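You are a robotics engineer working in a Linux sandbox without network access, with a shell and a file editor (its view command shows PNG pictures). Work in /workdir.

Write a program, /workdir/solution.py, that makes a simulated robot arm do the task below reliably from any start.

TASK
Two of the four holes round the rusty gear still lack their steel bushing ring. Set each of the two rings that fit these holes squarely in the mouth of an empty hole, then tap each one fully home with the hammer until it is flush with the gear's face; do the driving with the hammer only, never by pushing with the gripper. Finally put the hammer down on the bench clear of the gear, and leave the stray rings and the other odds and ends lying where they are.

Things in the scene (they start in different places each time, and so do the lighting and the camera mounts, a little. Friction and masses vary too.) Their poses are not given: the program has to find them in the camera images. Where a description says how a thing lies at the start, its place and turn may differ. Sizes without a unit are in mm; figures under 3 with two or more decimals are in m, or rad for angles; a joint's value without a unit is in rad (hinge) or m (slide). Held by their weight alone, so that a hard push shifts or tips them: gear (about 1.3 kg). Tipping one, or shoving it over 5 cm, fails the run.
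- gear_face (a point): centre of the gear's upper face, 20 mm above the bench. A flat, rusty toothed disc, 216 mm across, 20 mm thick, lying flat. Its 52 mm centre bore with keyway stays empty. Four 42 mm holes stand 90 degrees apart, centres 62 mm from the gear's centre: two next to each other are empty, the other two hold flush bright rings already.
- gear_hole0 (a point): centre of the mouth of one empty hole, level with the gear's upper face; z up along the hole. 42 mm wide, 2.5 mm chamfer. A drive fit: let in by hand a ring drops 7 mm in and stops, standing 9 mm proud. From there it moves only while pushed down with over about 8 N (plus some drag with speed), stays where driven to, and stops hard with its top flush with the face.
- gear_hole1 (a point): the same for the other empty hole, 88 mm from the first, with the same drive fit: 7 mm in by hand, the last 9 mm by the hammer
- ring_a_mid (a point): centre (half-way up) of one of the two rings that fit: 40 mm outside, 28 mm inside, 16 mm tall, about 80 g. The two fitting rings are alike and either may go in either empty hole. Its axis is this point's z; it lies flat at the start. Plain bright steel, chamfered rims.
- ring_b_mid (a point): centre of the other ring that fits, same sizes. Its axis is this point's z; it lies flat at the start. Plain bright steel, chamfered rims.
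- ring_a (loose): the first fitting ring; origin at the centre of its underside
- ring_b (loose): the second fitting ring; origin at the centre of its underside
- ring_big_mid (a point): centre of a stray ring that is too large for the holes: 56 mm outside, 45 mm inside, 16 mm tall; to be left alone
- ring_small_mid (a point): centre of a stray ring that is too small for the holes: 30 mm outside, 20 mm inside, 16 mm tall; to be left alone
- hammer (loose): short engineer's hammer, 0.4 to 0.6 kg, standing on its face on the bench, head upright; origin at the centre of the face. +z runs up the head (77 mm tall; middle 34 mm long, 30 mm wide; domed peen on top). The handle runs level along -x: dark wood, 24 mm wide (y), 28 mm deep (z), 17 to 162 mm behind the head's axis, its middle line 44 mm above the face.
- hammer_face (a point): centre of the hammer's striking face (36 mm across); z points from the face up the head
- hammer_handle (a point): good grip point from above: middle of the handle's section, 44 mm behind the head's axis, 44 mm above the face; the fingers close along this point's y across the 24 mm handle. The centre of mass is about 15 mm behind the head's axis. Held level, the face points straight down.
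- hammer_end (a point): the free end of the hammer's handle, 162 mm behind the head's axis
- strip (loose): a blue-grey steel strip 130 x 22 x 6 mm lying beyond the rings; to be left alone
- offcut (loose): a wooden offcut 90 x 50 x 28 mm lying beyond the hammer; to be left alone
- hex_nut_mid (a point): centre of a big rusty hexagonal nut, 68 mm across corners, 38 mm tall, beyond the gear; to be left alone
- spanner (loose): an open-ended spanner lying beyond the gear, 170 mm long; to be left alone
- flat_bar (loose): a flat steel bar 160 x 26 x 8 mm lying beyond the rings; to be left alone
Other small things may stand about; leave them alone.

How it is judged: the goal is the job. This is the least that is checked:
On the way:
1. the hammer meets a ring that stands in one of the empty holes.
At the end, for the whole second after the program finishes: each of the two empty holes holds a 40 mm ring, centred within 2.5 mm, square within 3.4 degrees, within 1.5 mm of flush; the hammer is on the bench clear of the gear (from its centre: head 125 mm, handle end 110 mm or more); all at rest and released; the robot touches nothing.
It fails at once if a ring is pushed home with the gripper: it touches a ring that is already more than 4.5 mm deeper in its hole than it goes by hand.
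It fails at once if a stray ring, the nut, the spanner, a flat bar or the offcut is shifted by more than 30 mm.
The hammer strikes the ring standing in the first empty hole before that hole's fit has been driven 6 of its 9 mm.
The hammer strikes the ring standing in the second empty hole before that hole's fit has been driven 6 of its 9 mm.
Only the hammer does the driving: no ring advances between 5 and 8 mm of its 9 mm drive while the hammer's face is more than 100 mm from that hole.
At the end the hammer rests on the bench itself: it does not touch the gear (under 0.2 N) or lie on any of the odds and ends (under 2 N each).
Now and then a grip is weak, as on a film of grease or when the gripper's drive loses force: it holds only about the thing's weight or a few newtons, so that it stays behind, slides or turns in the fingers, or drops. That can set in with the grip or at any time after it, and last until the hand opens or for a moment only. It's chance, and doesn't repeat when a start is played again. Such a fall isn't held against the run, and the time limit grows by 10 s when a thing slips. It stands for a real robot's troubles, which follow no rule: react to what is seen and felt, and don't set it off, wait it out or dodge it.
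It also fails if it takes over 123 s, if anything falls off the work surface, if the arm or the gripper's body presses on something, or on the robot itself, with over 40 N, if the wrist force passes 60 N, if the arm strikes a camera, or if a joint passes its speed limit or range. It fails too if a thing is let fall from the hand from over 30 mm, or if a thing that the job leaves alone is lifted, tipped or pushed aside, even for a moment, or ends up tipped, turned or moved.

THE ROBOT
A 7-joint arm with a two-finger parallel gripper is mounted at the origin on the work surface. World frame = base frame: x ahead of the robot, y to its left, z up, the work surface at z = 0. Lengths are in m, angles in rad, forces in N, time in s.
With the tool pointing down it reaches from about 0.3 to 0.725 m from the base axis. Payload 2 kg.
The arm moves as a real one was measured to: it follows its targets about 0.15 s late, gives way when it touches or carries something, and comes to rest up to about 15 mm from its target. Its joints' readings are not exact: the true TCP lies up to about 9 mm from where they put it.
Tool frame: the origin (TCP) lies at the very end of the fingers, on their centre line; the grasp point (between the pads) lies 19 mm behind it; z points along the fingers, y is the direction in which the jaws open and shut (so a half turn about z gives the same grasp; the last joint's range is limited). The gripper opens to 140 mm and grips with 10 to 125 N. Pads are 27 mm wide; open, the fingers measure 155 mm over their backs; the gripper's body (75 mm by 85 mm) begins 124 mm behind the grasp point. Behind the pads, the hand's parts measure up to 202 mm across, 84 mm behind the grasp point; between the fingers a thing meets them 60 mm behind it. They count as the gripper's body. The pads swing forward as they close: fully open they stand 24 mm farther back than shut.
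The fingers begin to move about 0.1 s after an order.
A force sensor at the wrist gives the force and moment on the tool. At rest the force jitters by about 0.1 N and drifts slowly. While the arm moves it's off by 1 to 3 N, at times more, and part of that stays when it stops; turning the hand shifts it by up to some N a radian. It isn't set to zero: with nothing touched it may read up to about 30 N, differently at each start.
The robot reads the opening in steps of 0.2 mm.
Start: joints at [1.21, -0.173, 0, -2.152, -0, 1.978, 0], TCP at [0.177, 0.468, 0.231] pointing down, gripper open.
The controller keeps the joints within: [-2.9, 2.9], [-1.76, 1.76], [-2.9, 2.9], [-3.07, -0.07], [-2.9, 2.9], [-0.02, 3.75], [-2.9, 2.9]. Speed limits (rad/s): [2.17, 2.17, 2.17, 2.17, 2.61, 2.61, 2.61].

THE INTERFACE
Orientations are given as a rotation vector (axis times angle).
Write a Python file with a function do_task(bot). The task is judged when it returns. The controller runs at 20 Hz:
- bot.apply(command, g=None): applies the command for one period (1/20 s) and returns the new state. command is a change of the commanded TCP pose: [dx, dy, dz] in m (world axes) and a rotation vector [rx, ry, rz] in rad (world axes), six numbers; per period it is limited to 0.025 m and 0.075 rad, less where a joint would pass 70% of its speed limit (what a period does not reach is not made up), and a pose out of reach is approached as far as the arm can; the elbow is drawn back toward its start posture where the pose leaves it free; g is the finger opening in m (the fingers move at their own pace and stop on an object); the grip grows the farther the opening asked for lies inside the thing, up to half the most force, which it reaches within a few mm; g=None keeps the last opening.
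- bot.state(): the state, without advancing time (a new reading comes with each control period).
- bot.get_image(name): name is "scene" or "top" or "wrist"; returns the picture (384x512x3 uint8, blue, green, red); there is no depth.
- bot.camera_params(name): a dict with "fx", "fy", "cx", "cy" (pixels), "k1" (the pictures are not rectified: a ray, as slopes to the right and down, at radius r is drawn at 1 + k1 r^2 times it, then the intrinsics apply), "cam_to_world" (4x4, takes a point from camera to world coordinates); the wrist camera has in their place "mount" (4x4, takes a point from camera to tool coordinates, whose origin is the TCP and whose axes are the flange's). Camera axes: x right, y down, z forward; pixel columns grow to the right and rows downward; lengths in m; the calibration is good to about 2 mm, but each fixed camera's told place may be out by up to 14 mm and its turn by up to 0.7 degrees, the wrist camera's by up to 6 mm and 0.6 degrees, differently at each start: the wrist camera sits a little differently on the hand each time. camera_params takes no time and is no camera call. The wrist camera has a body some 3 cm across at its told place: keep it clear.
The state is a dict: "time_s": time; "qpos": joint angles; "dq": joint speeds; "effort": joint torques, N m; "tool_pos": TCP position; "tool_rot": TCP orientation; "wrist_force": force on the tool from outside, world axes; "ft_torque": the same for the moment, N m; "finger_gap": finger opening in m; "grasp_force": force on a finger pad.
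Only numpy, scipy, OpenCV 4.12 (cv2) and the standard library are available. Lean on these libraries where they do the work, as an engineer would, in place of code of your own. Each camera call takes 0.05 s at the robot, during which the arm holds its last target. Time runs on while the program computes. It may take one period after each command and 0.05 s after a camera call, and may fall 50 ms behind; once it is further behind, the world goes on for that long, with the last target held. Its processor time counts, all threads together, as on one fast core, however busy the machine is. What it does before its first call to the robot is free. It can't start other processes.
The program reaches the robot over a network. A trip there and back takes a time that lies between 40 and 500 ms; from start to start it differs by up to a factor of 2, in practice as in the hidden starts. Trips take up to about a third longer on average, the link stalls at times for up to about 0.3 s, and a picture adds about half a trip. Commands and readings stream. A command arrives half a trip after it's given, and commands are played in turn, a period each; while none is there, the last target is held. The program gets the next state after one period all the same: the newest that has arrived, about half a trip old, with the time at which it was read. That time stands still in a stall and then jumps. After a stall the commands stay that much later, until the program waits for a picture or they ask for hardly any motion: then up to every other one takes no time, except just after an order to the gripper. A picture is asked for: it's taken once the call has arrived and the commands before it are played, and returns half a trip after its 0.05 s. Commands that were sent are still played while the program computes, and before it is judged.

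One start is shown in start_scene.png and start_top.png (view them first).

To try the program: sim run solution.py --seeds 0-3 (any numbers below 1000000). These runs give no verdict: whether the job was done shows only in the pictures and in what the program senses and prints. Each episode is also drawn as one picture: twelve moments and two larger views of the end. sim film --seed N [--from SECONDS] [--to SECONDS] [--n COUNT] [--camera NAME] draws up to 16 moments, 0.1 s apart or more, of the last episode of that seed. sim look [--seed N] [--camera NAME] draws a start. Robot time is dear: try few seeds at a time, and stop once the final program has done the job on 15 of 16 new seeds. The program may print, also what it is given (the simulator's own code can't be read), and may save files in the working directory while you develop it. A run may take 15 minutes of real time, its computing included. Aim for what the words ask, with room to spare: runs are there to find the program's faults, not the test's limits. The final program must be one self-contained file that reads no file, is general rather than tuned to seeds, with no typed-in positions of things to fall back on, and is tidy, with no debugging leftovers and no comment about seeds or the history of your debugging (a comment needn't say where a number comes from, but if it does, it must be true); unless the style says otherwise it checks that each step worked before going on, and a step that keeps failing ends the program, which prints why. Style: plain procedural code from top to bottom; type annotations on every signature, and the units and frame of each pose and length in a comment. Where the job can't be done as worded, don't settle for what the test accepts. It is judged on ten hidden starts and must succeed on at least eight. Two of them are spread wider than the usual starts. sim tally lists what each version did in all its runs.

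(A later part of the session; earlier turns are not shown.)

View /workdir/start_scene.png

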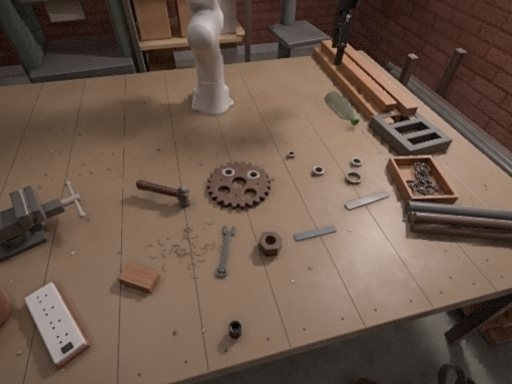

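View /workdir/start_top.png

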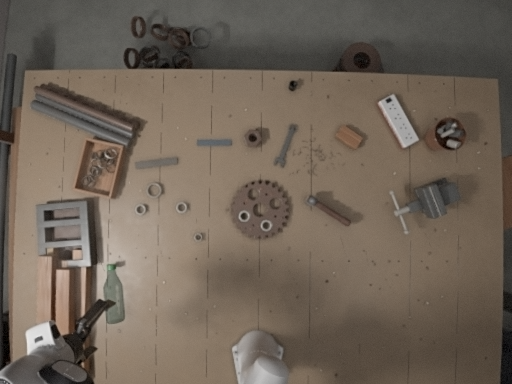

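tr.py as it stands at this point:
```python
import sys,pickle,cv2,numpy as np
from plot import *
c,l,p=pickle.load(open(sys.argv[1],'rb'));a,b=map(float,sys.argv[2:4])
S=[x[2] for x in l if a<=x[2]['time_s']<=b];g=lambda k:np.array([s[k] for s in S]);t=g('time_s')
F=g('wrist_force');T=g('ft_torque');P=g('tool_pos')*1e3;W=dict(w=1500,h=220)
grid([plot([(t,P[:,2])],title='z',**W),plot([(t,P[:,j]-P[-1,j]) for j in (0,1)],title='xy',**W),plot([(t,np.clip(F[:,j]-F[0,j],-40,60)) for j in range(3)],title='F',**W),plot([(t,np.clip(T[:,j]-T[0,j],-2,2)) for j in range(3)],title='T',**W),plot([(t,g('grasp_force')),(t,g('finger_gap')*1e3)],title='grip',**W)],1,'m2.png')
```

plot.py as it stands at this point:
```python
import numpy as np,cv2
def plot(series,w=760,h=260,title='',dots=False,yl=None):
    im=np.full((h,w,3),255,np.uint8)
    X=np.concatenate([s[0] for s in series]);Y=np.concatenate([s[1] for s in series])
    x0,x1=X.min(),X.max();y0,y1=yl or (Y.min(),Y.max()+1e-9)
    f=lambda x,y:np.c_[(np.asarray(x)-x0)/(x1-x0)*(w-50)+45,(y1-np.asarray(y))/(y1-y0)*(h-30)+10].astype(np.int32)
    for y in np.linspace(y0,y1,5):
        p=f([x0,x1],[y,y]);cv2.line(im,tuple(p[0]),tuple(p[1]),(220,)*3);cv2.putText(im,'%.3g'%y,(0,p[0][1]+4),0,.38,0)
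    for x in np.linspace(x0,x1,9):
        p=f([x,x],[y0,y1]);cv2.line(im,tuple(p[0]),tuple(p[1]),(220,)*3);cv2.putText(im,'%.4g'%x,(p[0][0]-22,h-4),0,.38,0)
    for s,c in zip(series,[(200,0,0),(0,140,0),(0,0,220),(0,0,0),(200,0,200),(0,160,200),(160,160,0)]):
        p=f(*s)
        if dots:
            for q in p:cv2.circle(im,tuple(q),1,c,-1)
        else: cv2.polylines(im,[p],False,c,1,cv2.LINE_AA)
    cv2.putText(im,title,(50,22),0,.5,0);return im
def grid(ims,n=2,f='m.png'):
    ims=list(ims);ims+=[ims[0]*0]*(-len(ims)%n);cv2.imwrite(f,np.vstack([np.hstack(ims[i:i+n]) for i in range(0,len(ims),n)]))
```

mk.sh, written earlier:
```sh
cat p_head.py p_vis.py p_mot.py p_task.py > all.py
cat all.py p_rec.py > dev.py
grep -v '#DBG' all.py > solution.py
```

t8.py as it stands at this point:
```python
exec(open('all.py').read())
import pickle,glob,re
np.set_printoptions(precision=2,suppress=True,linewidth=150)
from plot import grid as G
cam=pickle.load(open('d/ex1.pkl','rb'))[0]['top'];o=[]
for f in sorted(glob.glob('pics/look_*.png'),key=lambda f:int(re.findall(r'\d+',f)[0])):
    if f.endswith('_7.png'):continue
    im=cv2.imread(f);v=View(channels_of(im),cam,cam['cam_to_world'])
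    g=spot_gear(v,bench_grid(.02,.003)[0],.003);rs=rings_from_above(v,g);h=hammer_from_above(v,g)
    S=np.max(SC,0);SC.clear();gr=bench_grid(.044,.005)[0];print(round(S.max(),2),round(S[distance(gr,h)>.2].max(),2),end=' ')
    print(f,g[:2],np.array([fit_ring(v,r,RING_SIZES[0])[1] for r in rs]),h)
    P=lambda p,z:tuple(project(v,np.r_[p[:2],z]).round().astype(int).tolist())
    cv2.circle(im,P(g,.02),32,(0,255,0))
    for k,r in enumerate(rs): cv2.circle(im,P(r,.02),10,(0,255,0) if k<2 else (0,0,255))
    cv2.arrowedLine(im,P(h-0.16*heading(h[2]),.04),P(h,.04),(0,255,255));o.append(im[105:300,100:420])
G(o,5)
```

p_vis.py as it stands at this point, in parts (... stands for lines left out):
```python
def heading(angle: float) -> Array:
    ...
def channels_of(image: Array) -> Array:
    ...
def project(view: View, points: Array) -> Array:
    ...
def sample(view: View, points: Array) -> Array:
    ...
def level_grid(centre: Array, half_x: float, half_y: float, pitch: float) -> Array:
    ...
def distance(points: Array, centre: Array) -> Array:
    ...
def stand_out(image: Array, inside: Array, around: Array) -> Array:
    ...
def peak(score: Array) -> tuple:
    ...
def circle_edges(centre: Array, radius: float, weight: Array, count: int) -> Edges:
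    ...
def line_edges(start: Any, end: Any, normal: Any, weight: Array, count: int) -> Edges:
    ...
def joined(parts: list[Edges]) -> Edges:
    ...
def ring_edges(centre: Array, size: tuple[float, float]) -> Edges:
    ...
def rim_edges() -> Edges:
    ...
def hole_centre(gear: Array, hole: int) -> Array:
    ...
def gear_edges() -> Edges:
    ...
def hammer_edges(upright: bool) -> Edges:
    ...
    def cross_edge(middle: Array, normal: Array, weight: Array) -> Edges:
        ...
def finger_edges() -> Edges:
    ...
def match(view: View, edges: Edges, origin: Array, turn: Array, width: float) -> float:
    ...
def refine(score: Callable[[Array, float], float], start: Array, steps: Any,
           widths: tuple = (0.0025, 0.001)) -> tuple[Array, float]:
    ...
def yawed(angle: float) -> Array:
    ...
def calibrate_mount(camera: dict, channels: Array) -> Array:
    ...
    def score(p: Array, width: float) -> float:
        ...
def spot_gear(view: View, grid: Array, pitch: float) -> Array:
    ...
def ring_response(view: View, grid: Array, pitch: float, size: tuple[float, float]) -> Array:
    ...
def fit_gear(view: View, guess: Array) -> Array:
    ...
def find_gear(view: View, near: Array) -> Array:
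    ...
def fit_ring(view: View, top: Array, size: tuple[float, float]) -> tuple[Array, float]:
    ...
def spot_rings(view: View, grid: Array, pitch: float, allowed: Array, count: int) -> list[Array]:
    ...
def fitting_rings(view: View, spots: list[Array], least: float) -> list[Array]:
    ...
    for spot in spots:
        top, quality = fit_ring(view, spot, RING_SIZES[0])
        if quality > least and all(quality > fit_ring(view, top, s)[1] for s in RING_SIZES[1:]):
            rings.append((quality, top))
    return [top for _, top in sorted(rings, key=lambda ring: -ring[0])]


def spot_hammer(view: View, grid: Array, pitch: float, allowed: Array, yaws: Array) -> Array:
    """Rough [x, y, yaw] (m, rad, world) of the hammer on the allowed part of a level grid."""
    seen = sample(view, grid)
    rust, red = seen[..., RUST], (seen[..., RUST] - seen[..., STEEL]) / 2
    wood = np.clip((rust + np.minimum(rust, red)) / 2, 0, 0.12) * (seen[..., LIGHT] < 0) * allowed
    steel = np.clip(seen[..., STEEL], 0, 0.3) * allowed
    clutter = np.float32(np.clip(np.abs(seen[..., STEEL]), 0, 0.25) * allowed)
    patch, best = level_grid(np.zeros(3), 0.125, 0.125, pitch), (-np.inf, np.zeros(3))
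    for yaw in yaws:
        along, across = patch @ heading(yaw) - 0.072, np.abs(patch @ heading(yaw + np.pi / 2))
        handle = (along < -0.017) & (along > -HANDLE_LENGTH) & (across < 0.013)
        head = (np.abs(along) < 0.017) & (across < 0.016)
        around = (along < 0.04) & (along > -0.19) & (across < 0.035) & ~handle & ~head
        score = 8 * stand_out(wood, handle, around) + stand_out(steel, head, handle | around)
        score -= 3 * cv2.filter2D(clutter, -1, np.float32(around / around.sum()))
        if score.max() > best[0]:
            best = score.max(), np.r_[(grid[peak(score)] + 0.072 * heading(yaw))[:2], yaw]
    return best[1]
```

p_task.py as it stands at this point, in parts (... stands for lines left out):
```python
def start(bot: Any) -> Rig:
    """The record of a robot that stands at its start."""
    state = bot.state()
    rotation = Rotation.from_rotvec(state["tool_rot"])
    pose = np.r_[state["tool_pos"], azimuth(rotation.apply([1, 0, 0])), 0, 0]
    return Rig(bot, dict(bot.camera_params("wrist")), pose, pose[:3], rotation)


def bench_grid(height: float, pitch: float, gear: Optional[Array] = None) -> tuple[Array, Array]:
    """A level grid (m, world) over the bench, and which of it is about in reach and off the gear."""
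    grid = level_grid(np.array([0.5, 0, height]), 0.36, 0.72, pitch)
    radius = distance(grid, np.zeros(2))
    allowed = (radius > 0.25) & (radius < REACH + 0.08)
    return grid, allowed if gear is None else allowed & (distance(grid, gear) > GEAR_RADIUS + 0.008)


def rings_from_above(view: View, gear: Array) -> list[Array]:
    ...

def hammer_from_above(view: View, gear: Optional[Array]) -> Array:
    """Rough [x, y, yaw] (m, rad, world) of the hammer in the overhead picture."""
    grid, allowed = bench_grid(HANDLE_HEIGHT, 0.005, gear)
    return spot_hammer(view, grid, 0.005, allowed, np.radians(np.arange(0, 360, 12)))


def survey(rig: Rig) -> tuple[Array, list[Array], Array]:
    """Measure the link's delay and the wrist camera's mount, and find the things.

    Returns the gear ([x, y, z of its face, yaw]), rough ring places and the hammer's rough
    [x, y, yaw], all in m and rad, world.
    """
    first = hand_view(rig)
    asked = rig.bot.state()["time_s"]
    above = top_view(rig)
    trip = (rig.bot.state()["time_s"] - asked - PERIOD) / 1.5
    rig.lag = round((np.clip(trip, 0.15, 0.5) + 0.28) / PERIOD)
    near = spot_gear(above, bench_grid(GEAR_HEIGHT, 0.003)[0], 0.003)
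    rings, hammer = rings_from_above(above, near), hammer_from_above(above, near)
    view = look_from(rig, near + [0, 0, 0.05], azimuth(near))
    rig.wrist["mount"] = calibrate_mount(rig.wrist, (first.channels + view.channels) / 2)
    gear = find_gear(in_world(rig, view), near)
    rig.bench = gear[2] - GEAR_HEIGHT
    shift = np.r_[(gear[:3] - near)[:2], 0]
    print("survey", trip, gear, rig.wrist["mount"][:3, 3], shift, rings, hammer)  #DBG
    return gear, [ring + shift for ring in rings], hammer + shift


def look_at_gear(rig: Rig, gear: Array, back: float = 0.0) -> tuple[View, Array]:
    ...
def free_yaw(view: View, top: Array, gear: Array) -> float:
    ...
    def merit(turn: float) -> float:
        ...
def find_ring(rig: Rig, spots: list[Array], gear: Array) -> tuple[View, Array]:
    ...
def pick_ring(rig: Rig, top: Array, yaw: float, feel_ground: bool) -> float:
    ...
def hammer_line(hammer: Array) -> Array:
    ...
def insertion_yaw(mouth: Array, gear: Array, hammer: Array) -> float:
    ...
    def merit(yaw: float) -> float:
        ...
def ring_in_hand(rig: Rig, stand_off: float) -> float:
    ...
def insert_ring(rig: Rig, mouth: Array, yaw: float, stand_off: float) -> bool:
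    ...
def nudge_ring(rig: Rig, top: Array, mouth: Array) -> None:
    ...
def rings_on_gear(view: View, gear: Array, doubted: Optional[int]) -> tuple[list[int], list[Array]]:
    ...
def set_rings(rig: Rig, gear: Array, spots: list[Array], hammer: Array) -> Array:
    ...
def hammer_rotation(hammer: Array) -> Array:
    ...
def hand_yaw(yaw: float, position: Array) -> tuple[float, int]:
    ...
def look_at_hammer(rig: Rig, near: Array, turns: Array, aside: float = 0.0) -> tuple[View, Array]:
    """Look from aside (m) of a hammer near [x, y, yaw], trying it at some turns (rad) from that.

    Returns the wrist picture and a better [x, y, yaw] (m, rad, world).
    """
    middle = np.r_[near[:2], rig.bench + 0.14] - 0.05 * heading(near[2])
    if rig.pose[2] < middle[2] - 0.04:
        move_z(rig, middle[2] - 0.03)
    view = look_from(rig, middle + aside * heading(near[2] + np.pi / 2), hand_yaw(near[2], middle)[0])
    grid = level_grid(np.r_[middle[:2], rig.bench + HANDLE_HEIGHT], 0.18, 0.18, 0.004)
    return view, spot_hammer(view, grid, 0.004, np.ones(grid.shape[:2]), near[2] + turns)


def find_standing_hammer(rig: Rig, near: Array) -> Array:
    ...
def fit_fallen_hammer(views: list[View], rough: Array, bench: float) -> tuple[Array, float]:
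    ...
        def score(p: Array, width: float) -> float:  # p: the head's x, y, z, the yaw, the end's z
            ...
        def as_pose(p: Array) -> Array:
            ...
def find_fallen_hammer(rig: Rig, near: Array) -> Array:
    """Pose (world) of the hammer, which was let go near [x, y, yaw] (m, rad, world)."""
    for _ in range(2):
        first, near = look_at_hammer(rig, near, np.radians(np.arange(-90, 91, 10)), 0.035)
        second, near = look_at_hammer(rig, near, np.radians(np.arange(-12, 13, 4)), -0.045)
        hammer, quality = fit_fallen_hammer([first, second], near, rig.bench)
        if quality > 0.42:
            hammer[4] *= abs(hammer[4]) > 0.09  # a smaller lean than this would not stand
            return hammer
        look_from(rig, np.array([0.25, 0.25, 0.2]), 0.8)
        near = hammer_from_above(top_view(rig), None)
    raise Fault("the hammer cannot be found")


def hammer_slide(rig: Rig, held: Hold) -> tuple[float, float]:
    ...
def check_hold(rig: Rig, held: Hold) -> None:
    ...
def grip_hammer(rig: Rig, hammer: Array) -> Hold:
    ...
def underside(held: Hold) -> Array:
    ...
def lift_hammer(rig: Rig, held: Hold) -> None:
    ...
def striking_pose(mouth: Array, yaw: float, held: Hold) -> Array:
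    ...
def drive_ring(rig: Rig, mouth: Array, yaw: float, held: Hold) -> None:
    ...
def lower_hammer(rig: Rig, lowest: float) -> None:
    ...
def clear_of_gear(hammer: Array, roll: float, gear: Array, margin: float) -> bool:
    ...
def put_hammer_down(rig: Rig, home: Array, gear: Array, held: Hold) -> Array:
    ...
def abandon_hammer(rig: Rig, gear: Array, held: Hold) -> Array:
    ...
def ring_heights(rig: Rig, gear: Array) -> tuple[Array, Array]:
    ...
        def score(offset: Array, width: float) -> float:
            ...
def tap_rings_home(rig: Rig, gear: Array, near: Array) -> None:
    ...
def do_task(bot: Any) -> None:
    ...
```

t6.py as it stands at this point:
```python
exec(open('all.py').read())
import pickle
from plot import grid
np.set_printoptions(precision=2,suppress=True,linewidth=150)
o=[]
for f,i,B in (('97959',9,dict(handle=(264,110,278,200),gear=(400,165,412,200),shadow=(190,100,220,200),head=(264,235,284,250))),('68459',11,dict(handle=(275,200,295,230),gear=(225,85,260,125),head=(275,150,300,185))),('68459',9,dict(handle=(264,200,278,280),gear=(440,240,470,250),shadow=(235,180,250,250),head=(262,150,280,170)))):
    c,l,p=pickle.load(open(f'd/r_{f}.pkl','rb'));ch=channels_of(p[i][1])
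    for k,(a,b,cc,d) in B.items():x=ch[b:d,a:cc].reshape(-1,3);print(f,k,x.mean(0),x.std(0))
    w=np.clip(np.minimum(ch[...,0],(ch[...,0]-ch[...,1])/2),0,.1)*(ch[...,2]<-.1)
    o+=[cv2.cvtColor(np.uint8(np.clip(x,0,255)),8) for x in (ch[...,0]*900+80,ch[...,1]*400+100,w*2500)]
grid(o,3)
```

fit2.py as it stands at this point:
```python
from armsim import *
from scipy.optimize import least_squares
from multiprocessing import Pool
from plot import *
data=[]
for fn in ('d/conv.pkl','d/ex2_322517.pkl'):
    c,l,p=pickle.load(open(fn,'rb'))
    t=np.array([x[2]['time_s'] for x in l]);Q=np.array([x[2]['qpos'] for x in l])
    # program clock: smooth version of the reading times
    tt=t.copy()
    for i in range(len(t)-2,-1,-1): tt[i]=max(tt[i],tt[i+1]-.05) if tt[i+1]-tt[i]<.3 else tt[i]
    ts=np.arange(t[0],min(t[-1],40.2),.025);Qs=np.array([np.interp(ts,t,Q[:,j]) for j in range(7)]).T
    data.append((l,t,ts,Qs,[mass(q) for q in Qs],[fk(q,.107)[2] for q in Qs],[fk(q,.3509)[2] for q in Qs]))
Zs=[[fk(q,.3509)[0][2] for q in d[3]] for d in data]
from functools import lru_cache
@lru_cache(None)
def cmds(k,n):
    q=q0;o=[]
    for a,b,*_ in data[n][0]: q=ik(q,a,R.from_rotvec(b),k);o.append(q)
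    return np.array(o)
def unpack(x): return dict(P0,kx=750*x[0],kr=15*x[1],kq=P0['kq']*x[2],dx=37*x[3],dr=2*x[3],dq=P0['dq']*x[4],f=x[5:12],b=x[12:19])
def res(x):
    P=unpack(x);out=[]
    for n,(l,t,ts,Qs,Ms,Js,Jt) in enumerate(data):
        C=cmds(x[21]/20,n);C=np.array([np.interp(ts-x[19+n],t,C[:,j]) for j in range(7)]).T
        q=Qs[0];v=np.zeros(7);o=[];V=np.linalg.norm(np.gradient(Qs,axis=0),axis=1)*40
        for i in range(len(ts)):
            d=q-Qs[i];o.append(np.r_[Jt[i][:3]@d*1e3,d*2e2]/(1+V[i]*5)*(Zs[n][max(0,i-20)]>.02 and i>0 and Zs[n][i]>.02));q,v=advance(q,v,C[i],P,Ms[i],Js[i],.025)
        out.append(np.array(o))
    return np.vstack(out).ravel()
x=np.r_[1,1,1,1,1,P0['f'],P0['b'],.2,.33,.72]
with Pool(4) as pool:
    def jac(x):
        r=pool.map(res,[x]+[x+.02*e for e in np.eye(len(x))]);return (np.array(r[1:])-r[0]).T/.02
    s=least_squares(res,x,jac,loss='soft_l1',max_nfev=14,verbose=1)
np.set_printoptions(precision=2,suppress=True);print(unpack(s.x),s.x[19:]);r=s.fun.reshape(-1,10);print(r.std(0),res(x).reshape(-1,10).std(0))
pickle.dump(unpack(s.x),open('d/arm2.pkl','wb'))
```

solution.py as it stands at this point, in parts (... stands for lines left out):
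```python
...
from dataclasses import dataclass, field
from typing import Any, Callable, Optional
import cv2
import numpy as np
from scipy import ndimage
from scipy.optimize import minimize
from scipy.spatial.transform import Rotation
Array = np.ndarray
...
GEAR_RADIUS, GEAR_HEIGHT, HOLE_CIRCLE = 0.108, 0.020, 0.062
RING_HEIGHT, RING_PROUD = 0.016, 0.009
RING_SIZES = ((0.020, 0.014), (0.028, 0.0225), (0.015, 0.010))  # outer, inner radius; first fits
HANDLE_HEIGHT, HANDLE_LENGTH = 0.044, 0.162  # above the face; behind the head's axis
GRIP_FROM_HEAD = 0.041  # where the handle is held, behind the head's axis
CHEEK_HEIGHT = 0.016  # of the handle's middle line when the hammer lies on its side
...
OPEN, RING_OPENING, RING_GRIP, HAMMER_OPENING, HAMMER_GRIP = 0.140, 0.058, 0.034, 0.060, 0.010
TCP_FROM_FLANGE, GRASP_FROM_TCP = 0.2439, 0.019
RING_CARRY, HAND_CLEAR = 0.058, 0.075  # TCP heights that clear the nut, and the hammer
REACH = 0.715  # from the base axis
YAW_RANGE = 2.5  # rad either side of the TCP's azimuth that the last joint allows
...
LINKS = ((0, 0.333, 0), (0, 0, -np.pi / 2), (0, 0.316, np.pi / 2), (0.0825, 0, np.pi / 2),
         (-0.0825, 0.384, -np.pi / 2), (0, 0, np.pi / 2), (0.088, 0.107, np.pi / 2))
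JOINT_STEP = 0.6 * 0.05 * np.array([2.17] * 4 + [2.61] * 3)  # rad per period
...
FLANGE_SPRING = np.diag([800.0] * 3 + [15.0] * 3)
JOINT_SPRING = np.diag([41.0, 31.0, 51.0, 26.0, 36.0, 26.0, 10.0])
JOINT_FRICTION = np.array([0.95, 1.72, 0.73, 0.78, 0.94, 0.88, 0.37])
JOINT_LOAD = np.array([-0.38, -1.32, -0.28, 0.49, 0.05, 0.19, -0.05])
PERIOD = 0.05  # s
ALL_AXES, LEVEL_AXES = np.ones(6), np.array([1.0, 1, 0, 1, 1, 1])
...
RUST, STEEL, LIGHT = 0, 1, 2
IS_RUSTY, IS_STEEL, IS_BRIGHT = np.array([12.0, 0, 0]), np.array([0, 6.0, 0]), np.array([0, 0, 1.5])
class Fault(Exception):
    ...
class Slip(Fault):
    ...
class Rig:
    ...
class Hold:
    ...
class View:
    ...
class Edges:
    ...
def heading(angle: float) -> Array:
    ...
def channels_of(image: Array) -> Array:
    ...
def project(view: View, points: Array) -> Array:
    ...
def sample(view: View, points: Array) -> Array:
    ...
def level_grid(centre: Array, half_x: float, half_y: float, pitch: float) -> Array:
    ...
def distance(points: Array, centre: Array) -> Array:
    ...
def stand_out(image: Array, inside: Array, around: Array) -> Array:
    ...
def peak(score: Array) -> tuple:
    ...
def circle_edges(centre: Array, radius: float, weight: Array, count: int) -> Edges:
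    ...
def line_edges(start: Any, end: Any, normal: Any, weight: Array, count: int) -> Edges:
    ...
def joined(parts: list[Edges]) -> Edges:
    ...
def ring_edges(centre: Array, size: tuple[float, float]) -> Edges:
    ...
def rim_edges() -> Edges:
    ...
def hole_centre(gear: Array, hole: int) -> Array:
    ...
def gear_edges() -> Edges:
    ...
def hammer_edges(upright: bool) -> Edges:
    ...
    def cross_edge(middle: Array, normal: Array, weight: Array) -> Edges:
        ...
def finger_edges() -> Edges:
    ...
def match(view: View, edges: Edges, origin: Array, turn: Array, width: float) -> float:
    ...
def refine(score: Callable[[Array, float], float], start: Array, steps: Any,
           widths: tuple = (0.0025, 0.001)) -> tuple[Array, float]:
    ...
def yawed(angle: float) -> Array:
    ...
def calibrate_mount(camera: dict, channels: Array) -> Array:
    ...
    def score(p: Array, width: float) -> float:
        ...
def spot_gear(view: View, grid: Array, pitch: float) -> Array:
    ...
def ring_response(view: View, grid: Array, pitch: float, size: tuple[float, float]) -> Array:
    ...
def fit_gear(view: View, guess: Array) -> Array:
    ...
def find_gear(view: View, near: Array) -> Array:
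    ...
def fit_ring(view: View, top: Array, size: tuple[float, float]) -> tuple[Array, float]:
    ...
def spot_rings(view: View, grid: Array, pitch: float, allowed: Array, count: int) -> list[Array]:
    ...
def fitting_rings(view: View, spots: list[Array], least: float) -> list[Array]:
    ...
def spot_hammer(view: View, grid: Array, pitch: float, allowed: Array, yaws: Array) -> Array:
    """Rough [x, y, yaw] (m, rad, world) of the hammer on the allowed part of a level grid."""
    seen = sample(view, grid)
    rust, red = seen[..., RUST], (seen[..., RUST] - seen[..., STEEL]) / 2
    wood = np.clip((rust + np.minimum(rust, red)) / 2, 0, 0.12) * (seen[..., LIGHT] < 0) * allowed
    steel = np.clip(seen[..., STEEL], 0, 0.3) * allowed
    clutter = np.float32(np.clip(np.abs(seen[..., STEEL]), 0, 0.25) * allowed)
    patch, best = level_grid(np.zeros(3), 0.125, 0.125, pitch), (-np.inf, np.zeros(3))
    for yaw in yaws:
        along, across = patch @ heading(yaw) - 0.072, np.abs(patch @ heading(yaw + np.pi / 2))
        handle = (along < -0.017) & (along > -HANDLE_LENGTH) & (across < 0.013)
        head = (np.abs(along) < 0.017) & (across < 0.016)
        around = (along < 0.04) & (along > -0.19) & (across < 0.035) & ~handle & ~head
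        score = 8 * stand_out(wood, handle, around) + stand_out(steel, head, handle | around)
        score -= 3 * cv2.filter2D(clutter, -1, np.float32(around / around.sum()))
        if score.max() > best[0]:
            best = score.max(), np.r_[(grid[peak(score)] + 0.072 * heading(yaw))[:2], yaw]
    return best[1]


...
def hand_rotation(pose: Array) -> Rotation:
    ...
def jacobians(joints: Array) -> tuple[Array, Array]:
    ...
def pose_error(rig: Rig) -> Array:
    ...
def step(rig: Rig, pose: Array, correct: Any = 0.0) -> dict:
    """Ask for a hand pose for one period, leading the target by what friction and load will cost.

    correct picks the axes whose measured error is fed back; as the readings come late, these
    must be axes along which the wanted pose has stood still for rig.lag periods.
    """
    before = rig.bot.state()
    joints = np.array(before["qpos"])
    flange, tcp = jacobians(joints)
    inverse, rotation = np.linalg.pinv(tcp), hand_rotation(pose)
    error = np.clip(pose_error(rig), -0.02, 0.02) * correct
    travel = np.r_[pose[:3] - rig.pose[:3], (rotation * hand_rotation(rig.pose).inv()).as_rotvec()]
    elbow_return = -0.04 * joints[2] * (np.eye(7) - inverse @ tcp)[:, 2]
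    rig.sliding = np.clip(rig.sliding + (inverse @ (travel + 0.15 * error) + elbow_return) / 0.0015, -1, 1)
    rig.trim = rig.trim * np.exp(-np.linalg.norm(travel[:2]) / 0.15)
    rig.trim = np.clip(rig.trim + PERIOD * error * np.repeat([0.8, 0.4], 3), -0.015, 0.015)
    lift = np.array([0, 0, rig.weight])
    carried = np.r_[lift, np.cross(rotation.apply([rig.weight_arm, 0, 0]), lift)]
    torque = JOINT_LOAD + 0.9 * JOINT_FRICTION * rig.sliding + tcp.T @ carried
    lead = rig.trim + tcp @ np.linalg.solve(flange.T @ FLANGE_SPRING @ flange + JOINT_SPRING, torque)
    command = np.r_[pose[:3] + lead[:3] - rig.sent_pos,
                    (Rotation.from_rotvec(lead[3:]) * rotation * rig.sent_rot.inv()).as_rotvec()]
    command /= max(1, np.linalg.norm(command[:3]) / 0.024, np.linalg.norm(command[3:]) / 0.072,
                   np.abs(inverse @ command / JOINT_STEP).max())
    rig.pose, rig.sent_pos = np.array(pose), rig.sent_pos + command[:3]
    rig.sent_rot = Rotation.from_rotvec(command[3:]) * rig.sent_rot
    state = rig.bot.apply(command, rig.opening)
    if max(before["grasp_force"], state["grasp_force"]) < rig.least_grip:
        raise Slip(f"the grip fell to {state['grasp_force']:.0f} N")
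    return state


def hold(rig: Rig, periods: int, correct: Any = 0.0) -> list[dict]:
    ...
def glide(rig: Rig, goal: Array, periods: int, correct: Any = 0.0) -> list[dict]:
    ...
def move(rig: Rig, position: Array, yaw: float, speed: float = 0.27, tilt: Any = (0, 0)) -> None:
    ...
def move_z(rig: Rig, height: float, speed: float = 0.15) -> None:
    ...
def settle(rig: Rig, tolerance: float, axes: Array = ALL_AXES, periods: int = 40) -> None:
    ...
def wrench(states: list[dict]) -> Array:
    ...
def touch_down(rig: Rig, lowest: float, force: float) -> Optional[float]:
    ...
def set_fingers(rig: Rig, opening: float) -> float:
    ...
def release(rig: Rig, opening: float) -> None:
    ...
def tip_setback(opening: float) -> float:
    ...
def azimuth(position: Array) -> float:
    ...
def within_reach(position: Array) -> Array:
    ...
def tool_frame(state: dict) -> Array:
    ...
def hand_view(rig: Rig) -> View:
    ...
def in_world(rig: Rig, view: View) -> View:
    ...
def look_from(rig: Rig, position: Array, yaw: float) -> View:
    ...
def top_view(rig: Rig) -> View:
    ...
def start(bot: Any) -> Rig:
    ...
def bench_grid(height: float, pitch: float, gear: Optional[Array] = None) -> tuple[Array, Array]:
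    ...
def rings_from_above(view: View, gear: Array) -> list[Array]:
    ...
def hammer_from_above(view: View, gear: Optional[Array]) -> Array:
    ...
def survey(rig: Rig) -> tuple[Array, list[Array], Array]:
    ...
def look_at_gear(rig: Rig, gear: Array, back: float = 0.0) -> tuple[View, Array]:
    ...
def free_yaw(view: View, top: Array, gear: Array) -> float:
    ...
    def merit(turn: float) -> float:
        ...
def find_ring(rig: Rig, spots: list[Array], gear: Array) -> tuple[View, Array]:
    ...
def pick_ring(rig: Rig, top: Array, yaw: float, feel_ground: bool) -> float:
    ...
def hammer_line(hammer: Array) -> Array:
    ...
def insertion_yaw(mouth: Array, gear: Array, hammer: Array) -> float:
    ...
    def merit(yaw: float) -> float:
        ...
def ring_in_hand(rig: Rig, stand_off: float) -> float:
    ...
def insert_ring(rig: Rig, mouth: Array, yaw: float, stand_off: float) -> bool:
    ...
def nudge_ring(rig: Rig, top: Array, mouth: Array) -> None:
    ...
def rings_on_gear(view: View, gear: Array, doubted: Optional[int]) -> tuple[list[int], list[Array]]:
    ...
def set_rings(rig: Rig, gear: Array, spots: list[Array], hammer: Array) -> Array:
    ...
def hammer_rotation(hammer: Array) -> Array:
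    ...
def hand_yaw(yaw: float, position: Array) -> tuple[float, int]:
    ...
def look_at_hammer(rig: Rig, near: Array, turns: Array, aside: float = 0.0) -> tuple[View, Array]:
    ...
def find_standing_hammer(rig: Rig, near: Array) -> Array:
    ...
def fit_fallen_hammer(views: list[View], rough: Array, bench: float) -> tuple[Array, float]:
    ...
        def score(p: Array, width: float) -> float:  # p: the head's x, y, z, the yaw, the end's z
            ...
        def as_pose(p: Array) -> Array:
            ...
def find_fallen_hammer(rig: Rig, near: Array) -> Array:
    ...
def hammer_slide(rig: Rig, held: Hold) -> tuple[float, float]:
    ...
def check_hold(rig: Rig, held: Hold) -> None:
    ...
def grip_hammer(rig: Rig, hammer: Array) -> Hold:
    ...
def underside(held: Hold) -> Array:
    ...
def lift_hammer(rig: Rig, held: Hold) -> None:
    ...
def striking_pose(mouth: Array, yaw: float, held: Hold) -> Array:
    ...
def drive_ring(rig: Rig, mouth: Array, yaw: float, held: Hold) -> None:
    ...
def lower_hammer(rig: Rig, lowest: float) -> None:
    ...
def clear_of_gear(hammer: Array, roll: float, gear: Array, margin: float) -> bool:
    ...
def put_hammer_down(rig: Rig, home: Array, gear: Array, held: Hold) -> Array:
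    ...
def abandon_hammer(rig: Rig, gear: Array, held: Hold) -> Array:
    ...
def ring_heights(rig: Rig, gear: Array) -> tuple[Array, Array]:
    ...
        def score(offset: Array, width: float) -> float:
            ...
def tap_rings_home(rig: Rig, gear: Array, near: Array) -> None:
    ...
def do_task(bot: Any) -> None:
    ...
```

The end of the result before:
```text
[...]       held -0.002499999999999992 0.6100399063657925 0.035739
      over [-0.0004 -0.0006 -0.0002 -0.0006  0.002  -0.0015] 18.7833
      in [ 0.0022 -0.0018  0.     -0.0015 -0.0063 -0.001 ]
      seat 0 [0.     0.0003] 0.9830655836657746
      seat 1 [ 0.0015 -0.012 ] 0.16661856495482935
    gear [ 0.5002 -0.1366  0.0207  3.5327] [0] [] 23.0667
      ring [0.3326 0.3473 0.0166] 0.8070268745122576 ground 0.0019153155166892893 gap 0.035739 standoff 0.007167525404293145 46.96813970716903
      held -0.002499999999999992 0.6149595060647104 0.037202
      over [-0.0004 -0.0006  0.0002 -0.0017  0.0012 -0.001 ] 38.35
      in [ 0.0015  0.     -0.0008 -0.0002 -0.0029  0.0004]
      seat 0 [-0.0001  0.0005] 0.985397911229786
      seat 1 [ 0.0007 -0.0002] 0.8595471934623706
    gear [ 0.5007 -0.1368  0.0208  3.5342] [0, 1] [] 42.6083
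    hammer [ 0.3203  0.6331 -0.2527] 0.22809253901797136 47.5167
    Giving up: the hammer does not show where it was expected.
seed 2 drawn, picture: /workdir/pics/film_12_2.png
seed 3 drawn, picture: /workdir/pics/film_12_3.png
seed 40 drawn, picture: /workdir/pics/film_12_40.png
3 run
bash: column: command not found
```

```bash
cd /workdir; python tr.py d/r_97959.pkl 18.5 22.5; cat > t9.py <<'E'
src=open('all.py').read().replace("        if score.max() > best[0]:","        SC.append(score)\n        if score.max() > best[0]:");SC=[];exec(src)
import pickle,glob,re
from plot import grid as G
np.set_printoptions(precision=2,suppress=True,linewidth=150)
cam=pickle.load(open('d/ex1.pkl','rb'))[0]['top'];o=[]
D=[(f,cam,cv2.imread(f)) for f in sorted(glob.glob('pics/look_*.png')) if not f.endswith('_7.png')]
for f in glob.glob('d/[ri]_*.pkl'):
    c,l,p=pickle.load(open(f,'rb'));D.append((f,c['top'],p[1][1]))
r=[]
for f,cam,im in D:
    v=View(channels_of(im),cam,cam['cam_to_world'])
    g=spot_gear(v,bench_grid(.02,.003)[0],.003);h=hammer_from_above(v,g)
    S=np.max(SC,0);SC.clear();gr=bench_grid(.044,.005)[0];t=(gr[...,1]<-.1)&(gr[...,1]>-.45)&(gr[...,0]<.68)
    r.append((round(float(S[t].max()-S[~t].max()),2),round(float(S[t].max()),2),f,h))
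    if '33706' in f:
        seen=sample(v,gr);G([cv2.resize(cv2.cvtColor(np.uint8(np.clip(x,0,255)),8),None,fx=2.5,fy=2.5) for x in (seen[...,0]*900+80,seen[...,1]*400+100,seen[...,2]*200+128,S*300+60)],4)
for x in sorted(r,key=lambda x:x[0])[:12]:print(x)
E
python t9.py
```

View /workdir/m.png

View /workdir/m2.png

```text
(-0.03, 0.2, 'pics/look_21.png', array([0.51, 0.52, 2.93]))
(-0.01, 0.56, 'd/r_33706.pkl', array([0.3 , 0.66, 0.  ]))
(0.02, 0.54, 'pics/look_41.png', array([ 0.49, -0.35,  3.98]))
(0.11, 0.28, 'pics/look_36.png', array([ 0.53, -0.2 ,  0.21]))
(0.13, 0.44, 'pics/look_18.png', array([ 0.54, -0.26,  0.63]))
(0.17, 0.67, 'd/r_87567.pkl', array([ 0.43, -0.35,  1.47]))
(0.2, 0.42, 'pics/look_6.png', array([ 0.53, -0.31,  0.21]))
(0.23, 0.64, 'pics/look_3.png', array([ 0.45, -0.32,  1.47]))
(0.24, 0.44, 'pics/look_25.png', array([ 0.48, -0.31,  1.88]))
(0.25, 0.57, 'pics/look_1.png', array([ 0.48, -0.28,  4.4 ]))
(0.25, 0.44, 'pics/look_27.png', array([ 0.62, -0.27,  1.05]))
(0.26, 0.39, 'pics/look_39.png', array([ 0.49, -0.37,  3.98]))
```

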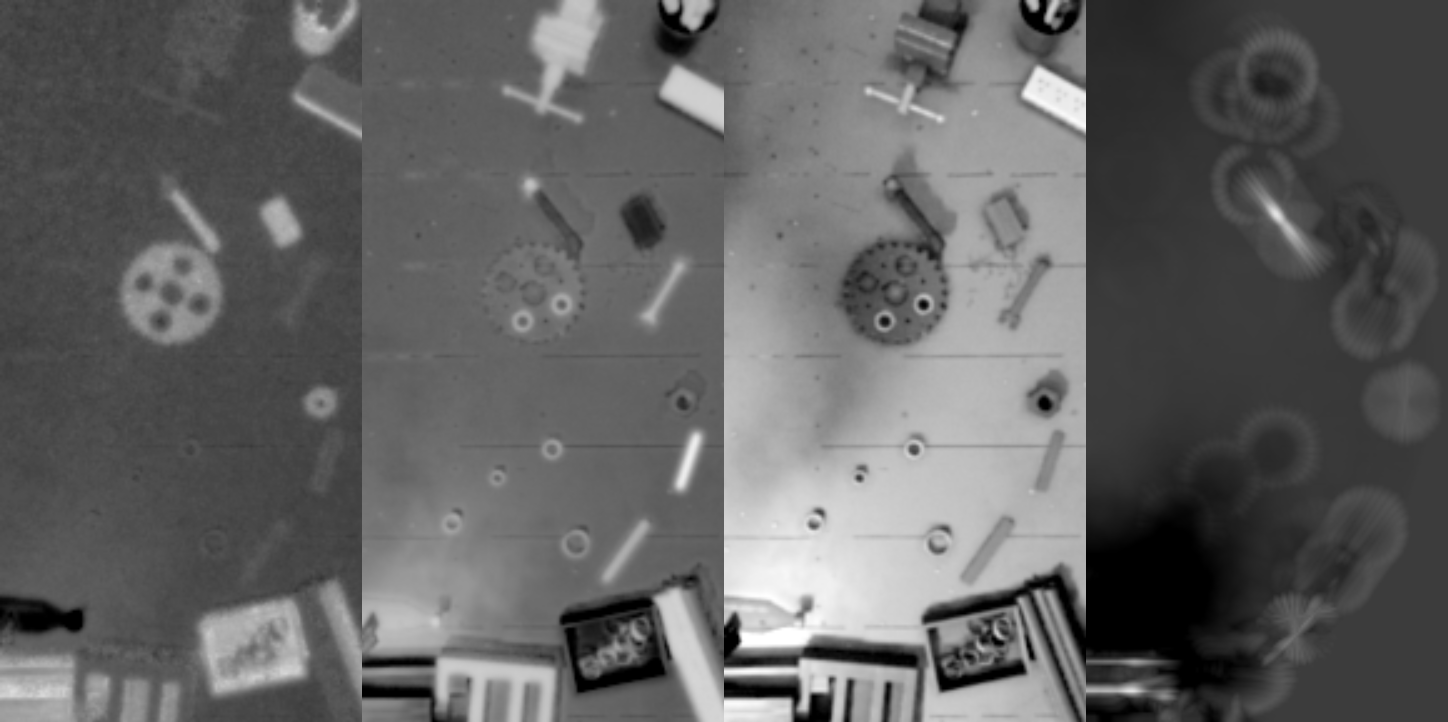

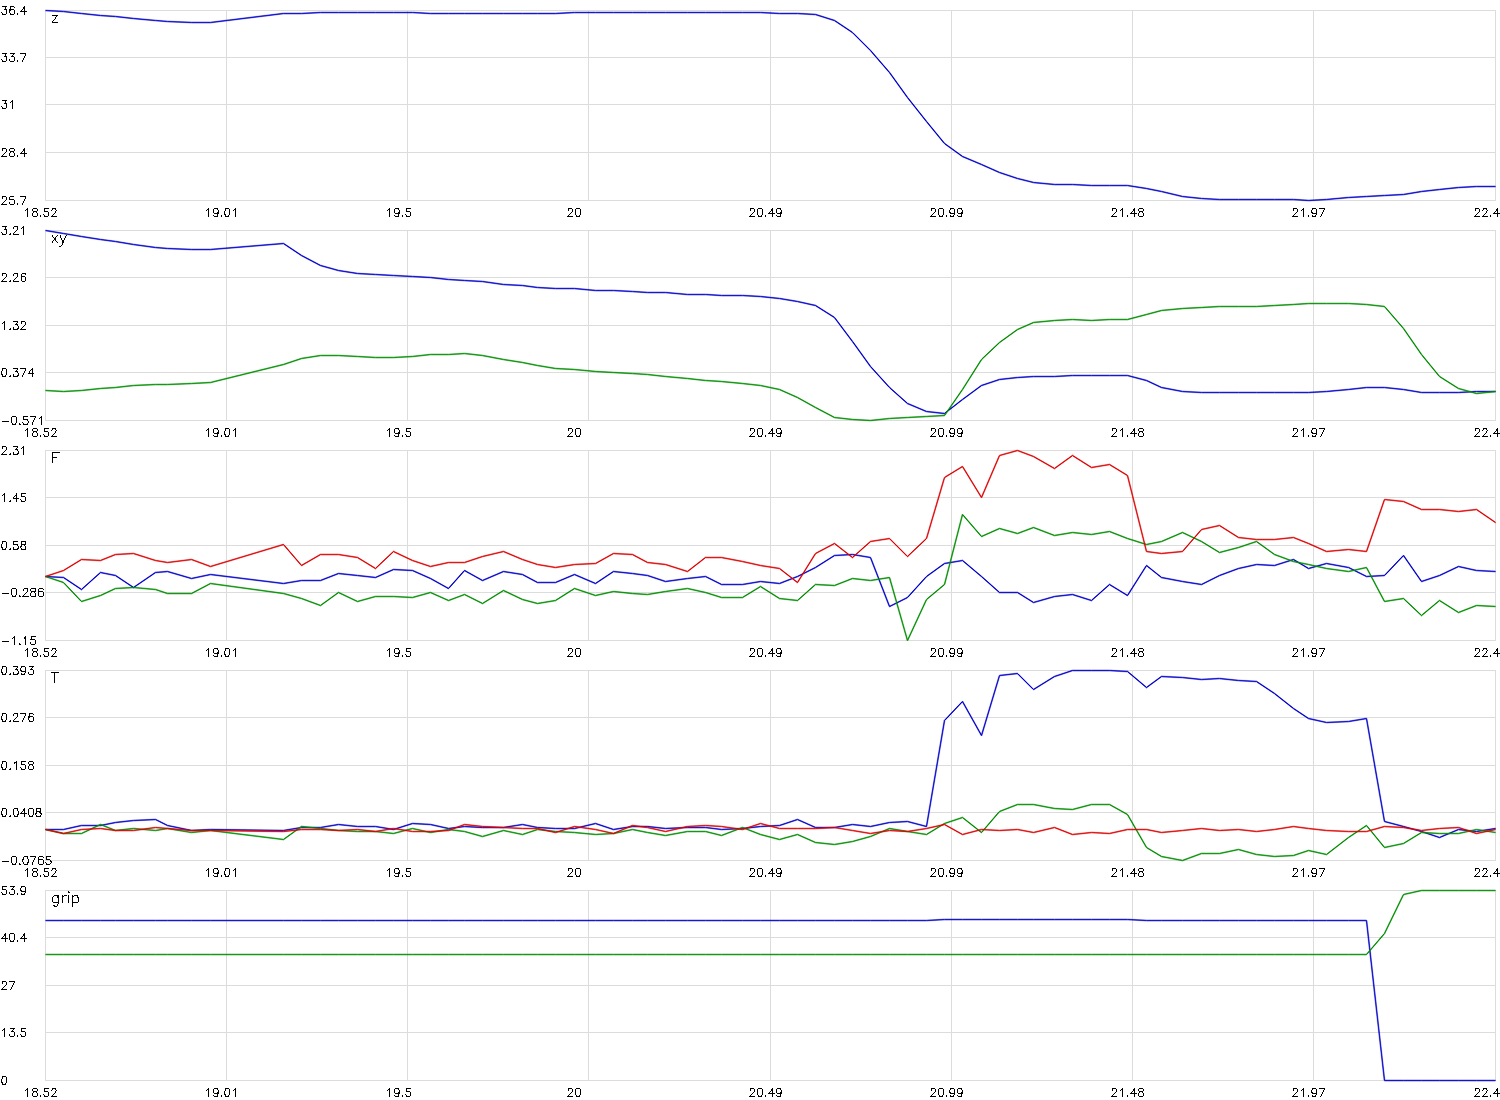

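```bash
cd /workdir; python - <<'E'
s=open('p_vis.py').read()
a=s.index('def spot_hammer')
s=s[:a]+'''def spot_hammer(view: View, grid: Array, pitch: float, ignored: Array, yaws: Array) -> Array:
    """Rough [x, y, yaw] (m, rad, world) of the hammer on a level grid, part of which is ignored."""
    seen = sample(view, grid) * ~ignored[..., None]
    rust, red = seen[..., RUST], (seen[..., RUST] - seen[..., STEEL]) / 2
    wood = np.clip((3 * rust + np.minimum(rust, red)) / 4, 0, 0.12) * (seen[..., LIGHT] < 0.1)
    steel = np.clip(seen[..., STEEL], 0, 0.3)
    clutter = np.float32(np.clip(np.abs(seen[..., STEEL]), 0, 0.25))
    out_of_reach = np.abs(distance(grid, np.zeros(2)) - 0.5) > 0.24
    patch, best = level_grid(np.zeros(3), 0.125, 0.125, pitch), (-np.inf, np.zeros(3))
    for yaw in yaws:
        along, across = patch @ heading(yaw) - 0.072, np.abs(patch @ heading(yaw + np.pi / 2))
        handle = (along < -0.017) & (along > -HANDLE_LENGTH) & (across < 0.013)
        head = (np.abs(along) < 0.017) & (across < 0.016)
        around = (along < 0.04) & (along > -0.19) & (across < 0.04) & ~handle & ~head
        score = 8 * stand_out(wood, handle, around) + stand_out(steel, head, handle | around)
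        score -= 2 * cv2.filter2D(clutter, -1, np.float32(around / around.sum())) + out_of_reach
        if score.max() > best[0]:
            best = score.max(), np.r_[(grid[peak(score)] + 0.072 * heading(yaw))[:2], yaw]
    return best[1]
'''
open('p_vis.py','w').write(s)
s=open('p_task.py').read()
a=s.index('def bench_grid');b=s.index('def survey')
s=s[:a]+'''def bench_grid(height: float, pitch: float) -> Array:
    """A level grid (m, world) over the bench in front of the robot."""
    return level_grid(np.array([0.5, 0, height]), 0.36, 0.78, pitch)


def rings_from_above(view: View, gear: Array) -> list[Array]:
    """Where (m, world) the overhead picture shows fitting rings off the gear, likeliest first."""
    grid = bench_grid(RING_HEIGHT, 0.003)
    allowed = (distance(grid, np.zeros(2)) < REACH + 0.04) & (distance(grid, gear) > GEAR_RADIUS + 0.008)
    return fitting_rings(view, spot_rings(view, grid, 0.003, allowed, 8), 0.12)


def hammer_from_above(view: View, gear: Array, gear_radius: float) -> Array:
    """Rough [x, y, yaw] (m, rad, world) of the hammer, outside a radius (m) round the gear."""
    grid = bench_grid(HANDLE_HEIGHT, 0.005)
    yaws = np.radians(np.arange(0, 360, 12))
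    return spot_hammer(view, grid, 0.005, distance(grid, gear) < gear_radius, yaws)


'''+s[b:]
s=s.replace("bench_grid(GEAR_HEIGHT, 0.003)[0]","bench_grid(GEAR_HEIGHT, 0.003)").replace("rings, hammer = rings_from_above(above, near), hammer_from_above(above, near)","rings, hammer = rings_from_above(above, near), hammer_from_above(above, near, GEAR_RADIUS + 0.006)")
s=s.replace("np.ones(grid.shape[:2])","np.zeros(grid.shape[:2], bool)").replace("hammer_from_above(top_view(rig), None)","hammer_from_above(top_view(rig), near, 0.0)")
open('p_task.py','w').write(s)
E
sh mk.sh; sed -i 's/\.003)\[0\]/.003)/; s/\.005)\[0\]/.005)/; s/hammer_from_above(v,g)/hammer_from_above(v,g,.114)/' t8.py t9.py; python t9.py
cat > t10.py <<'E'
exec(open('all.py').read())
import pickle,glob
np.set_printoptions(precision=1,suppress=True,linewidth=150)
for f,g0 in (('97959',[.609,-.0834,.0224,3.74]),('87567',[.5012,.0133,.0217,.529]),('33706',[.5,-.1366,.0207,3.533]),('68459',[.684,-.133,.0224,3.26])):
    c,l,p=pickle.load(open(f'd/r_{f}.pkl','rb'));cam=c['wrist'];g0=np.array(g0)
    m=calibrate_mount(cam,(channels_of(p[0][1])+channels_of(p[2][1]))/2);E=gear_edges()
    V=lambda i:View(channels_of(p[i][1]),cam,tool_frame(p[i][2])@m)
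    for a,i,b in((2,4,5),(5,7,8)):
        g=fit_gear(V(a),g0);v=V(i)
        r,q=refine(lambda x,w:match(v,E,np.r_[x,g[2]],yawed(g[3]),w),g[:2],(.0015,.0015),(.002,.001))
        print(f,(r-g[:2])*1e3,round(q,2),(fit_gear(V(b),g0)-g)*1e3)
E
python t10.py
cat > t11.py <<'E'
import sys,pickle,fake
from multiprocessing import Pool
src=open('all.py').read()
def run(a):
    seed,(damp,fs,mode)=a
    s=src.replace("tcp.T @ carried","tcp.T @ carried + %f*np.array([2.7,5.4,3.4,4.5,1.8,1.1,.7])*(inverse@travel)/PERIOD"%damp).replace("0.9 * JOINT_FRICTION","%f * JOINT_FRICTION"%fs)
    G={'__name__':'__main__'};exec(s,G);globals().update({k:v for k,v in G.items() if k[0]!='_'})
    bot=fake.Bot(seed,pert=.08);P=dict(pickle.load(open('d/arm2.pkl','rb')));r=np.random.default_rng(seed)
    P['f']=P['f']*(1+.08*r.normal(size=7));P['b']=P['b']+P['f']*.08*r.normal(size=7);bot.P=P
    bot.camera_params=lambda n:{};st=bot.state;bot.state=lambda:dict(st(),grasp_force=0)
    rig=start(bot);rig.lag=bot.d+5;o=[]
    for k in range(4):
        move(rig,np.array([.45,.3,.058]),.5);m=np.array([r.uniform(.42,.7),r.uniform(-.15,.1),0]);y=azimuth(m)
        move(rig,m+[0,0,.058],y);t0=bot.t
        top=.035 if mode==0 else .039
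        move_z(rig,top);hold(rig,4);hold(rig,8);m[:2]+=r.normal(size=2)*.002
        if mode==0:
            move(rig,m+[0,0,top],y);settle(rig,.0008,LEVEL_AXES,30);n=len(bot.h);glide(rig,np.r_[m[:2],.022,y,0,0],16,LEVEL_AXES)
        else:
            move(rig,m+[0,0,top-.002],y);n=len(bot.h)
            for i,z in enumerate(np.linspace(top-.002,.031,mode)):step(rig,np.r_[m[:2],z,y,0,0],LEVEL_AXES*(i>=rig.lag-4))
            for z in np.linspace(.031,.022,16):step(rig,np.r_[m[:2],z,y,0,0],LEVEL_AXES)
        hold(rig,6);H=np.array([h['tool_pos'] for h in bot.h[n:]]);i=np.argmax(H[:,2]<.0265)
        o.append([*(H[i,:2]-m[:2])*1e3,(H[-1,2]-.022)*1e3,bot.t-t0])
        move_z(rig,.058)
    return o
import numpy as np
np.set_printoptions(precision=2,suppress=True)
with Pool(4) as pool:
  for par in eval(sys.argv[1]):
    o=np.vstack(pool.map(run,[(s,par) for s in range(8)]));print(par,o.mean(0),o.std(0),np.hypot(o[:,0],o[:,1]).max().round(1))
E
OMP_NUM_THREADS=1 OPENBLAS_NUM_THREADS=1 python t11.py "[(0,.9,0),(1,.9,0),(1,1,0),(0,.9,30),(1,.9,30),(1,1,30),(1,.9,40),(.6,.9,40)]"
```

```text
(-0.02, 0.6, 'd/r_33706.pkl', array([0.3 , 0.66, 0.  ]))
(-0.01, 0.59, 'pics/look_41.png', array([0.3 , 0.65, 0.  ]))
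(0.12, 0.48, 'pics/look_18.png', array([ 0.54, -0.26,  0.63]))
(0.12, 0.25, 'pics/look_21.png', array([ 0.48, -0.41,  5.03]))
(0.15, 0.71, 'd/r_87567.pkl', array([ 0.43, -0.35,  1.47]))
(0.2, 0.5, 'pics/look_25.png', array([ 0.48, -0.31,  1.88]))
(0.22, 0.68, 'pics/look_3.png', array([ 0.45, -0.32,  1.47]))
(0.23, 0.55, 'pics/look_35.png', array([ 0.43, -0.4 ,  4.61]))
(0.24, 0.34, 'pics/look_36.png', array([ 0.53, -0.2 ,  0.21]))
(0.26, 0.63, 'pics/look_23.png', array([ 0.45, -0.44,  4.19]))
(0.28, 0.55, 'pics/look_14.png', array([ 0.54, -0.28,  1.47]))
(0.3, 0.5, 'pics/look_15.png', array([ 0.55, -0.3 ,  0.  ]))
97959 [-0.4  2.5] 0.34 [0.9 0.5 0.1 1.6]
97959 [-0.8 -0.9] 0.58 [ 0.1 -0.  -0.2 -0.3]
87567 [1.7 2.8] 0.46 [ 0.2  0.4 -0.2  1.8]
87567 [1.2 0.7] 0.58 [0.2 0.  0.1 1.6]
33706 [-0.3  1.2] 0.29 [ 0.4  0.  -0.1  0.1]
33706 [-0.5 -0.4] 0.52 [ 0.5 -0.2  0.2  1.6]
68459 [-0.5 -1.1] 0.35 [ 1.2  0.1  0.2 -0.3]
68459 [-0.7  2.6] 0.2 [-0.2 -0.1  0.4 -0.3]
(0, 0.9, 0) [-1.29 -0.04 -0.49  3.79] [0.57 0.37 0.43 0.51] 2.6
(1, 0.9, 0) [-0.92 -0.08 -0.6   3.8 ] [0.63 0.32 0.41 0.53] 3.0
(1, 1, 0) [-0.3  -0.15 -0.94  3.8 ] [0.62 0.45 0.37 0.48] 1.9
(0, 0.9, 30) [-0.2   0.07 -0.27  4.  ] [0.31 0.28 0.42 0.  ] 1.1
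(1, 0.9, 30) [-0.05  0.05 -0.35  4.  ] [0.28 0.26 0.41 0.  ] 0.8
(1, 1, 30) [ 0.04  0.05 -0.74  4.  ] [0.31 0.42 0.4  0.  ] 1.3
(1, 0.9, 40) [-0.    0.02 -0.35  4.5 ] [0.27 0.23 0.41 0.  ] 0.8
(0.6, 0.9, 40) [-0.09  0.05 -0.32  4.5 ] [0.25 0.25 0.42 0.  ] 0.9
```

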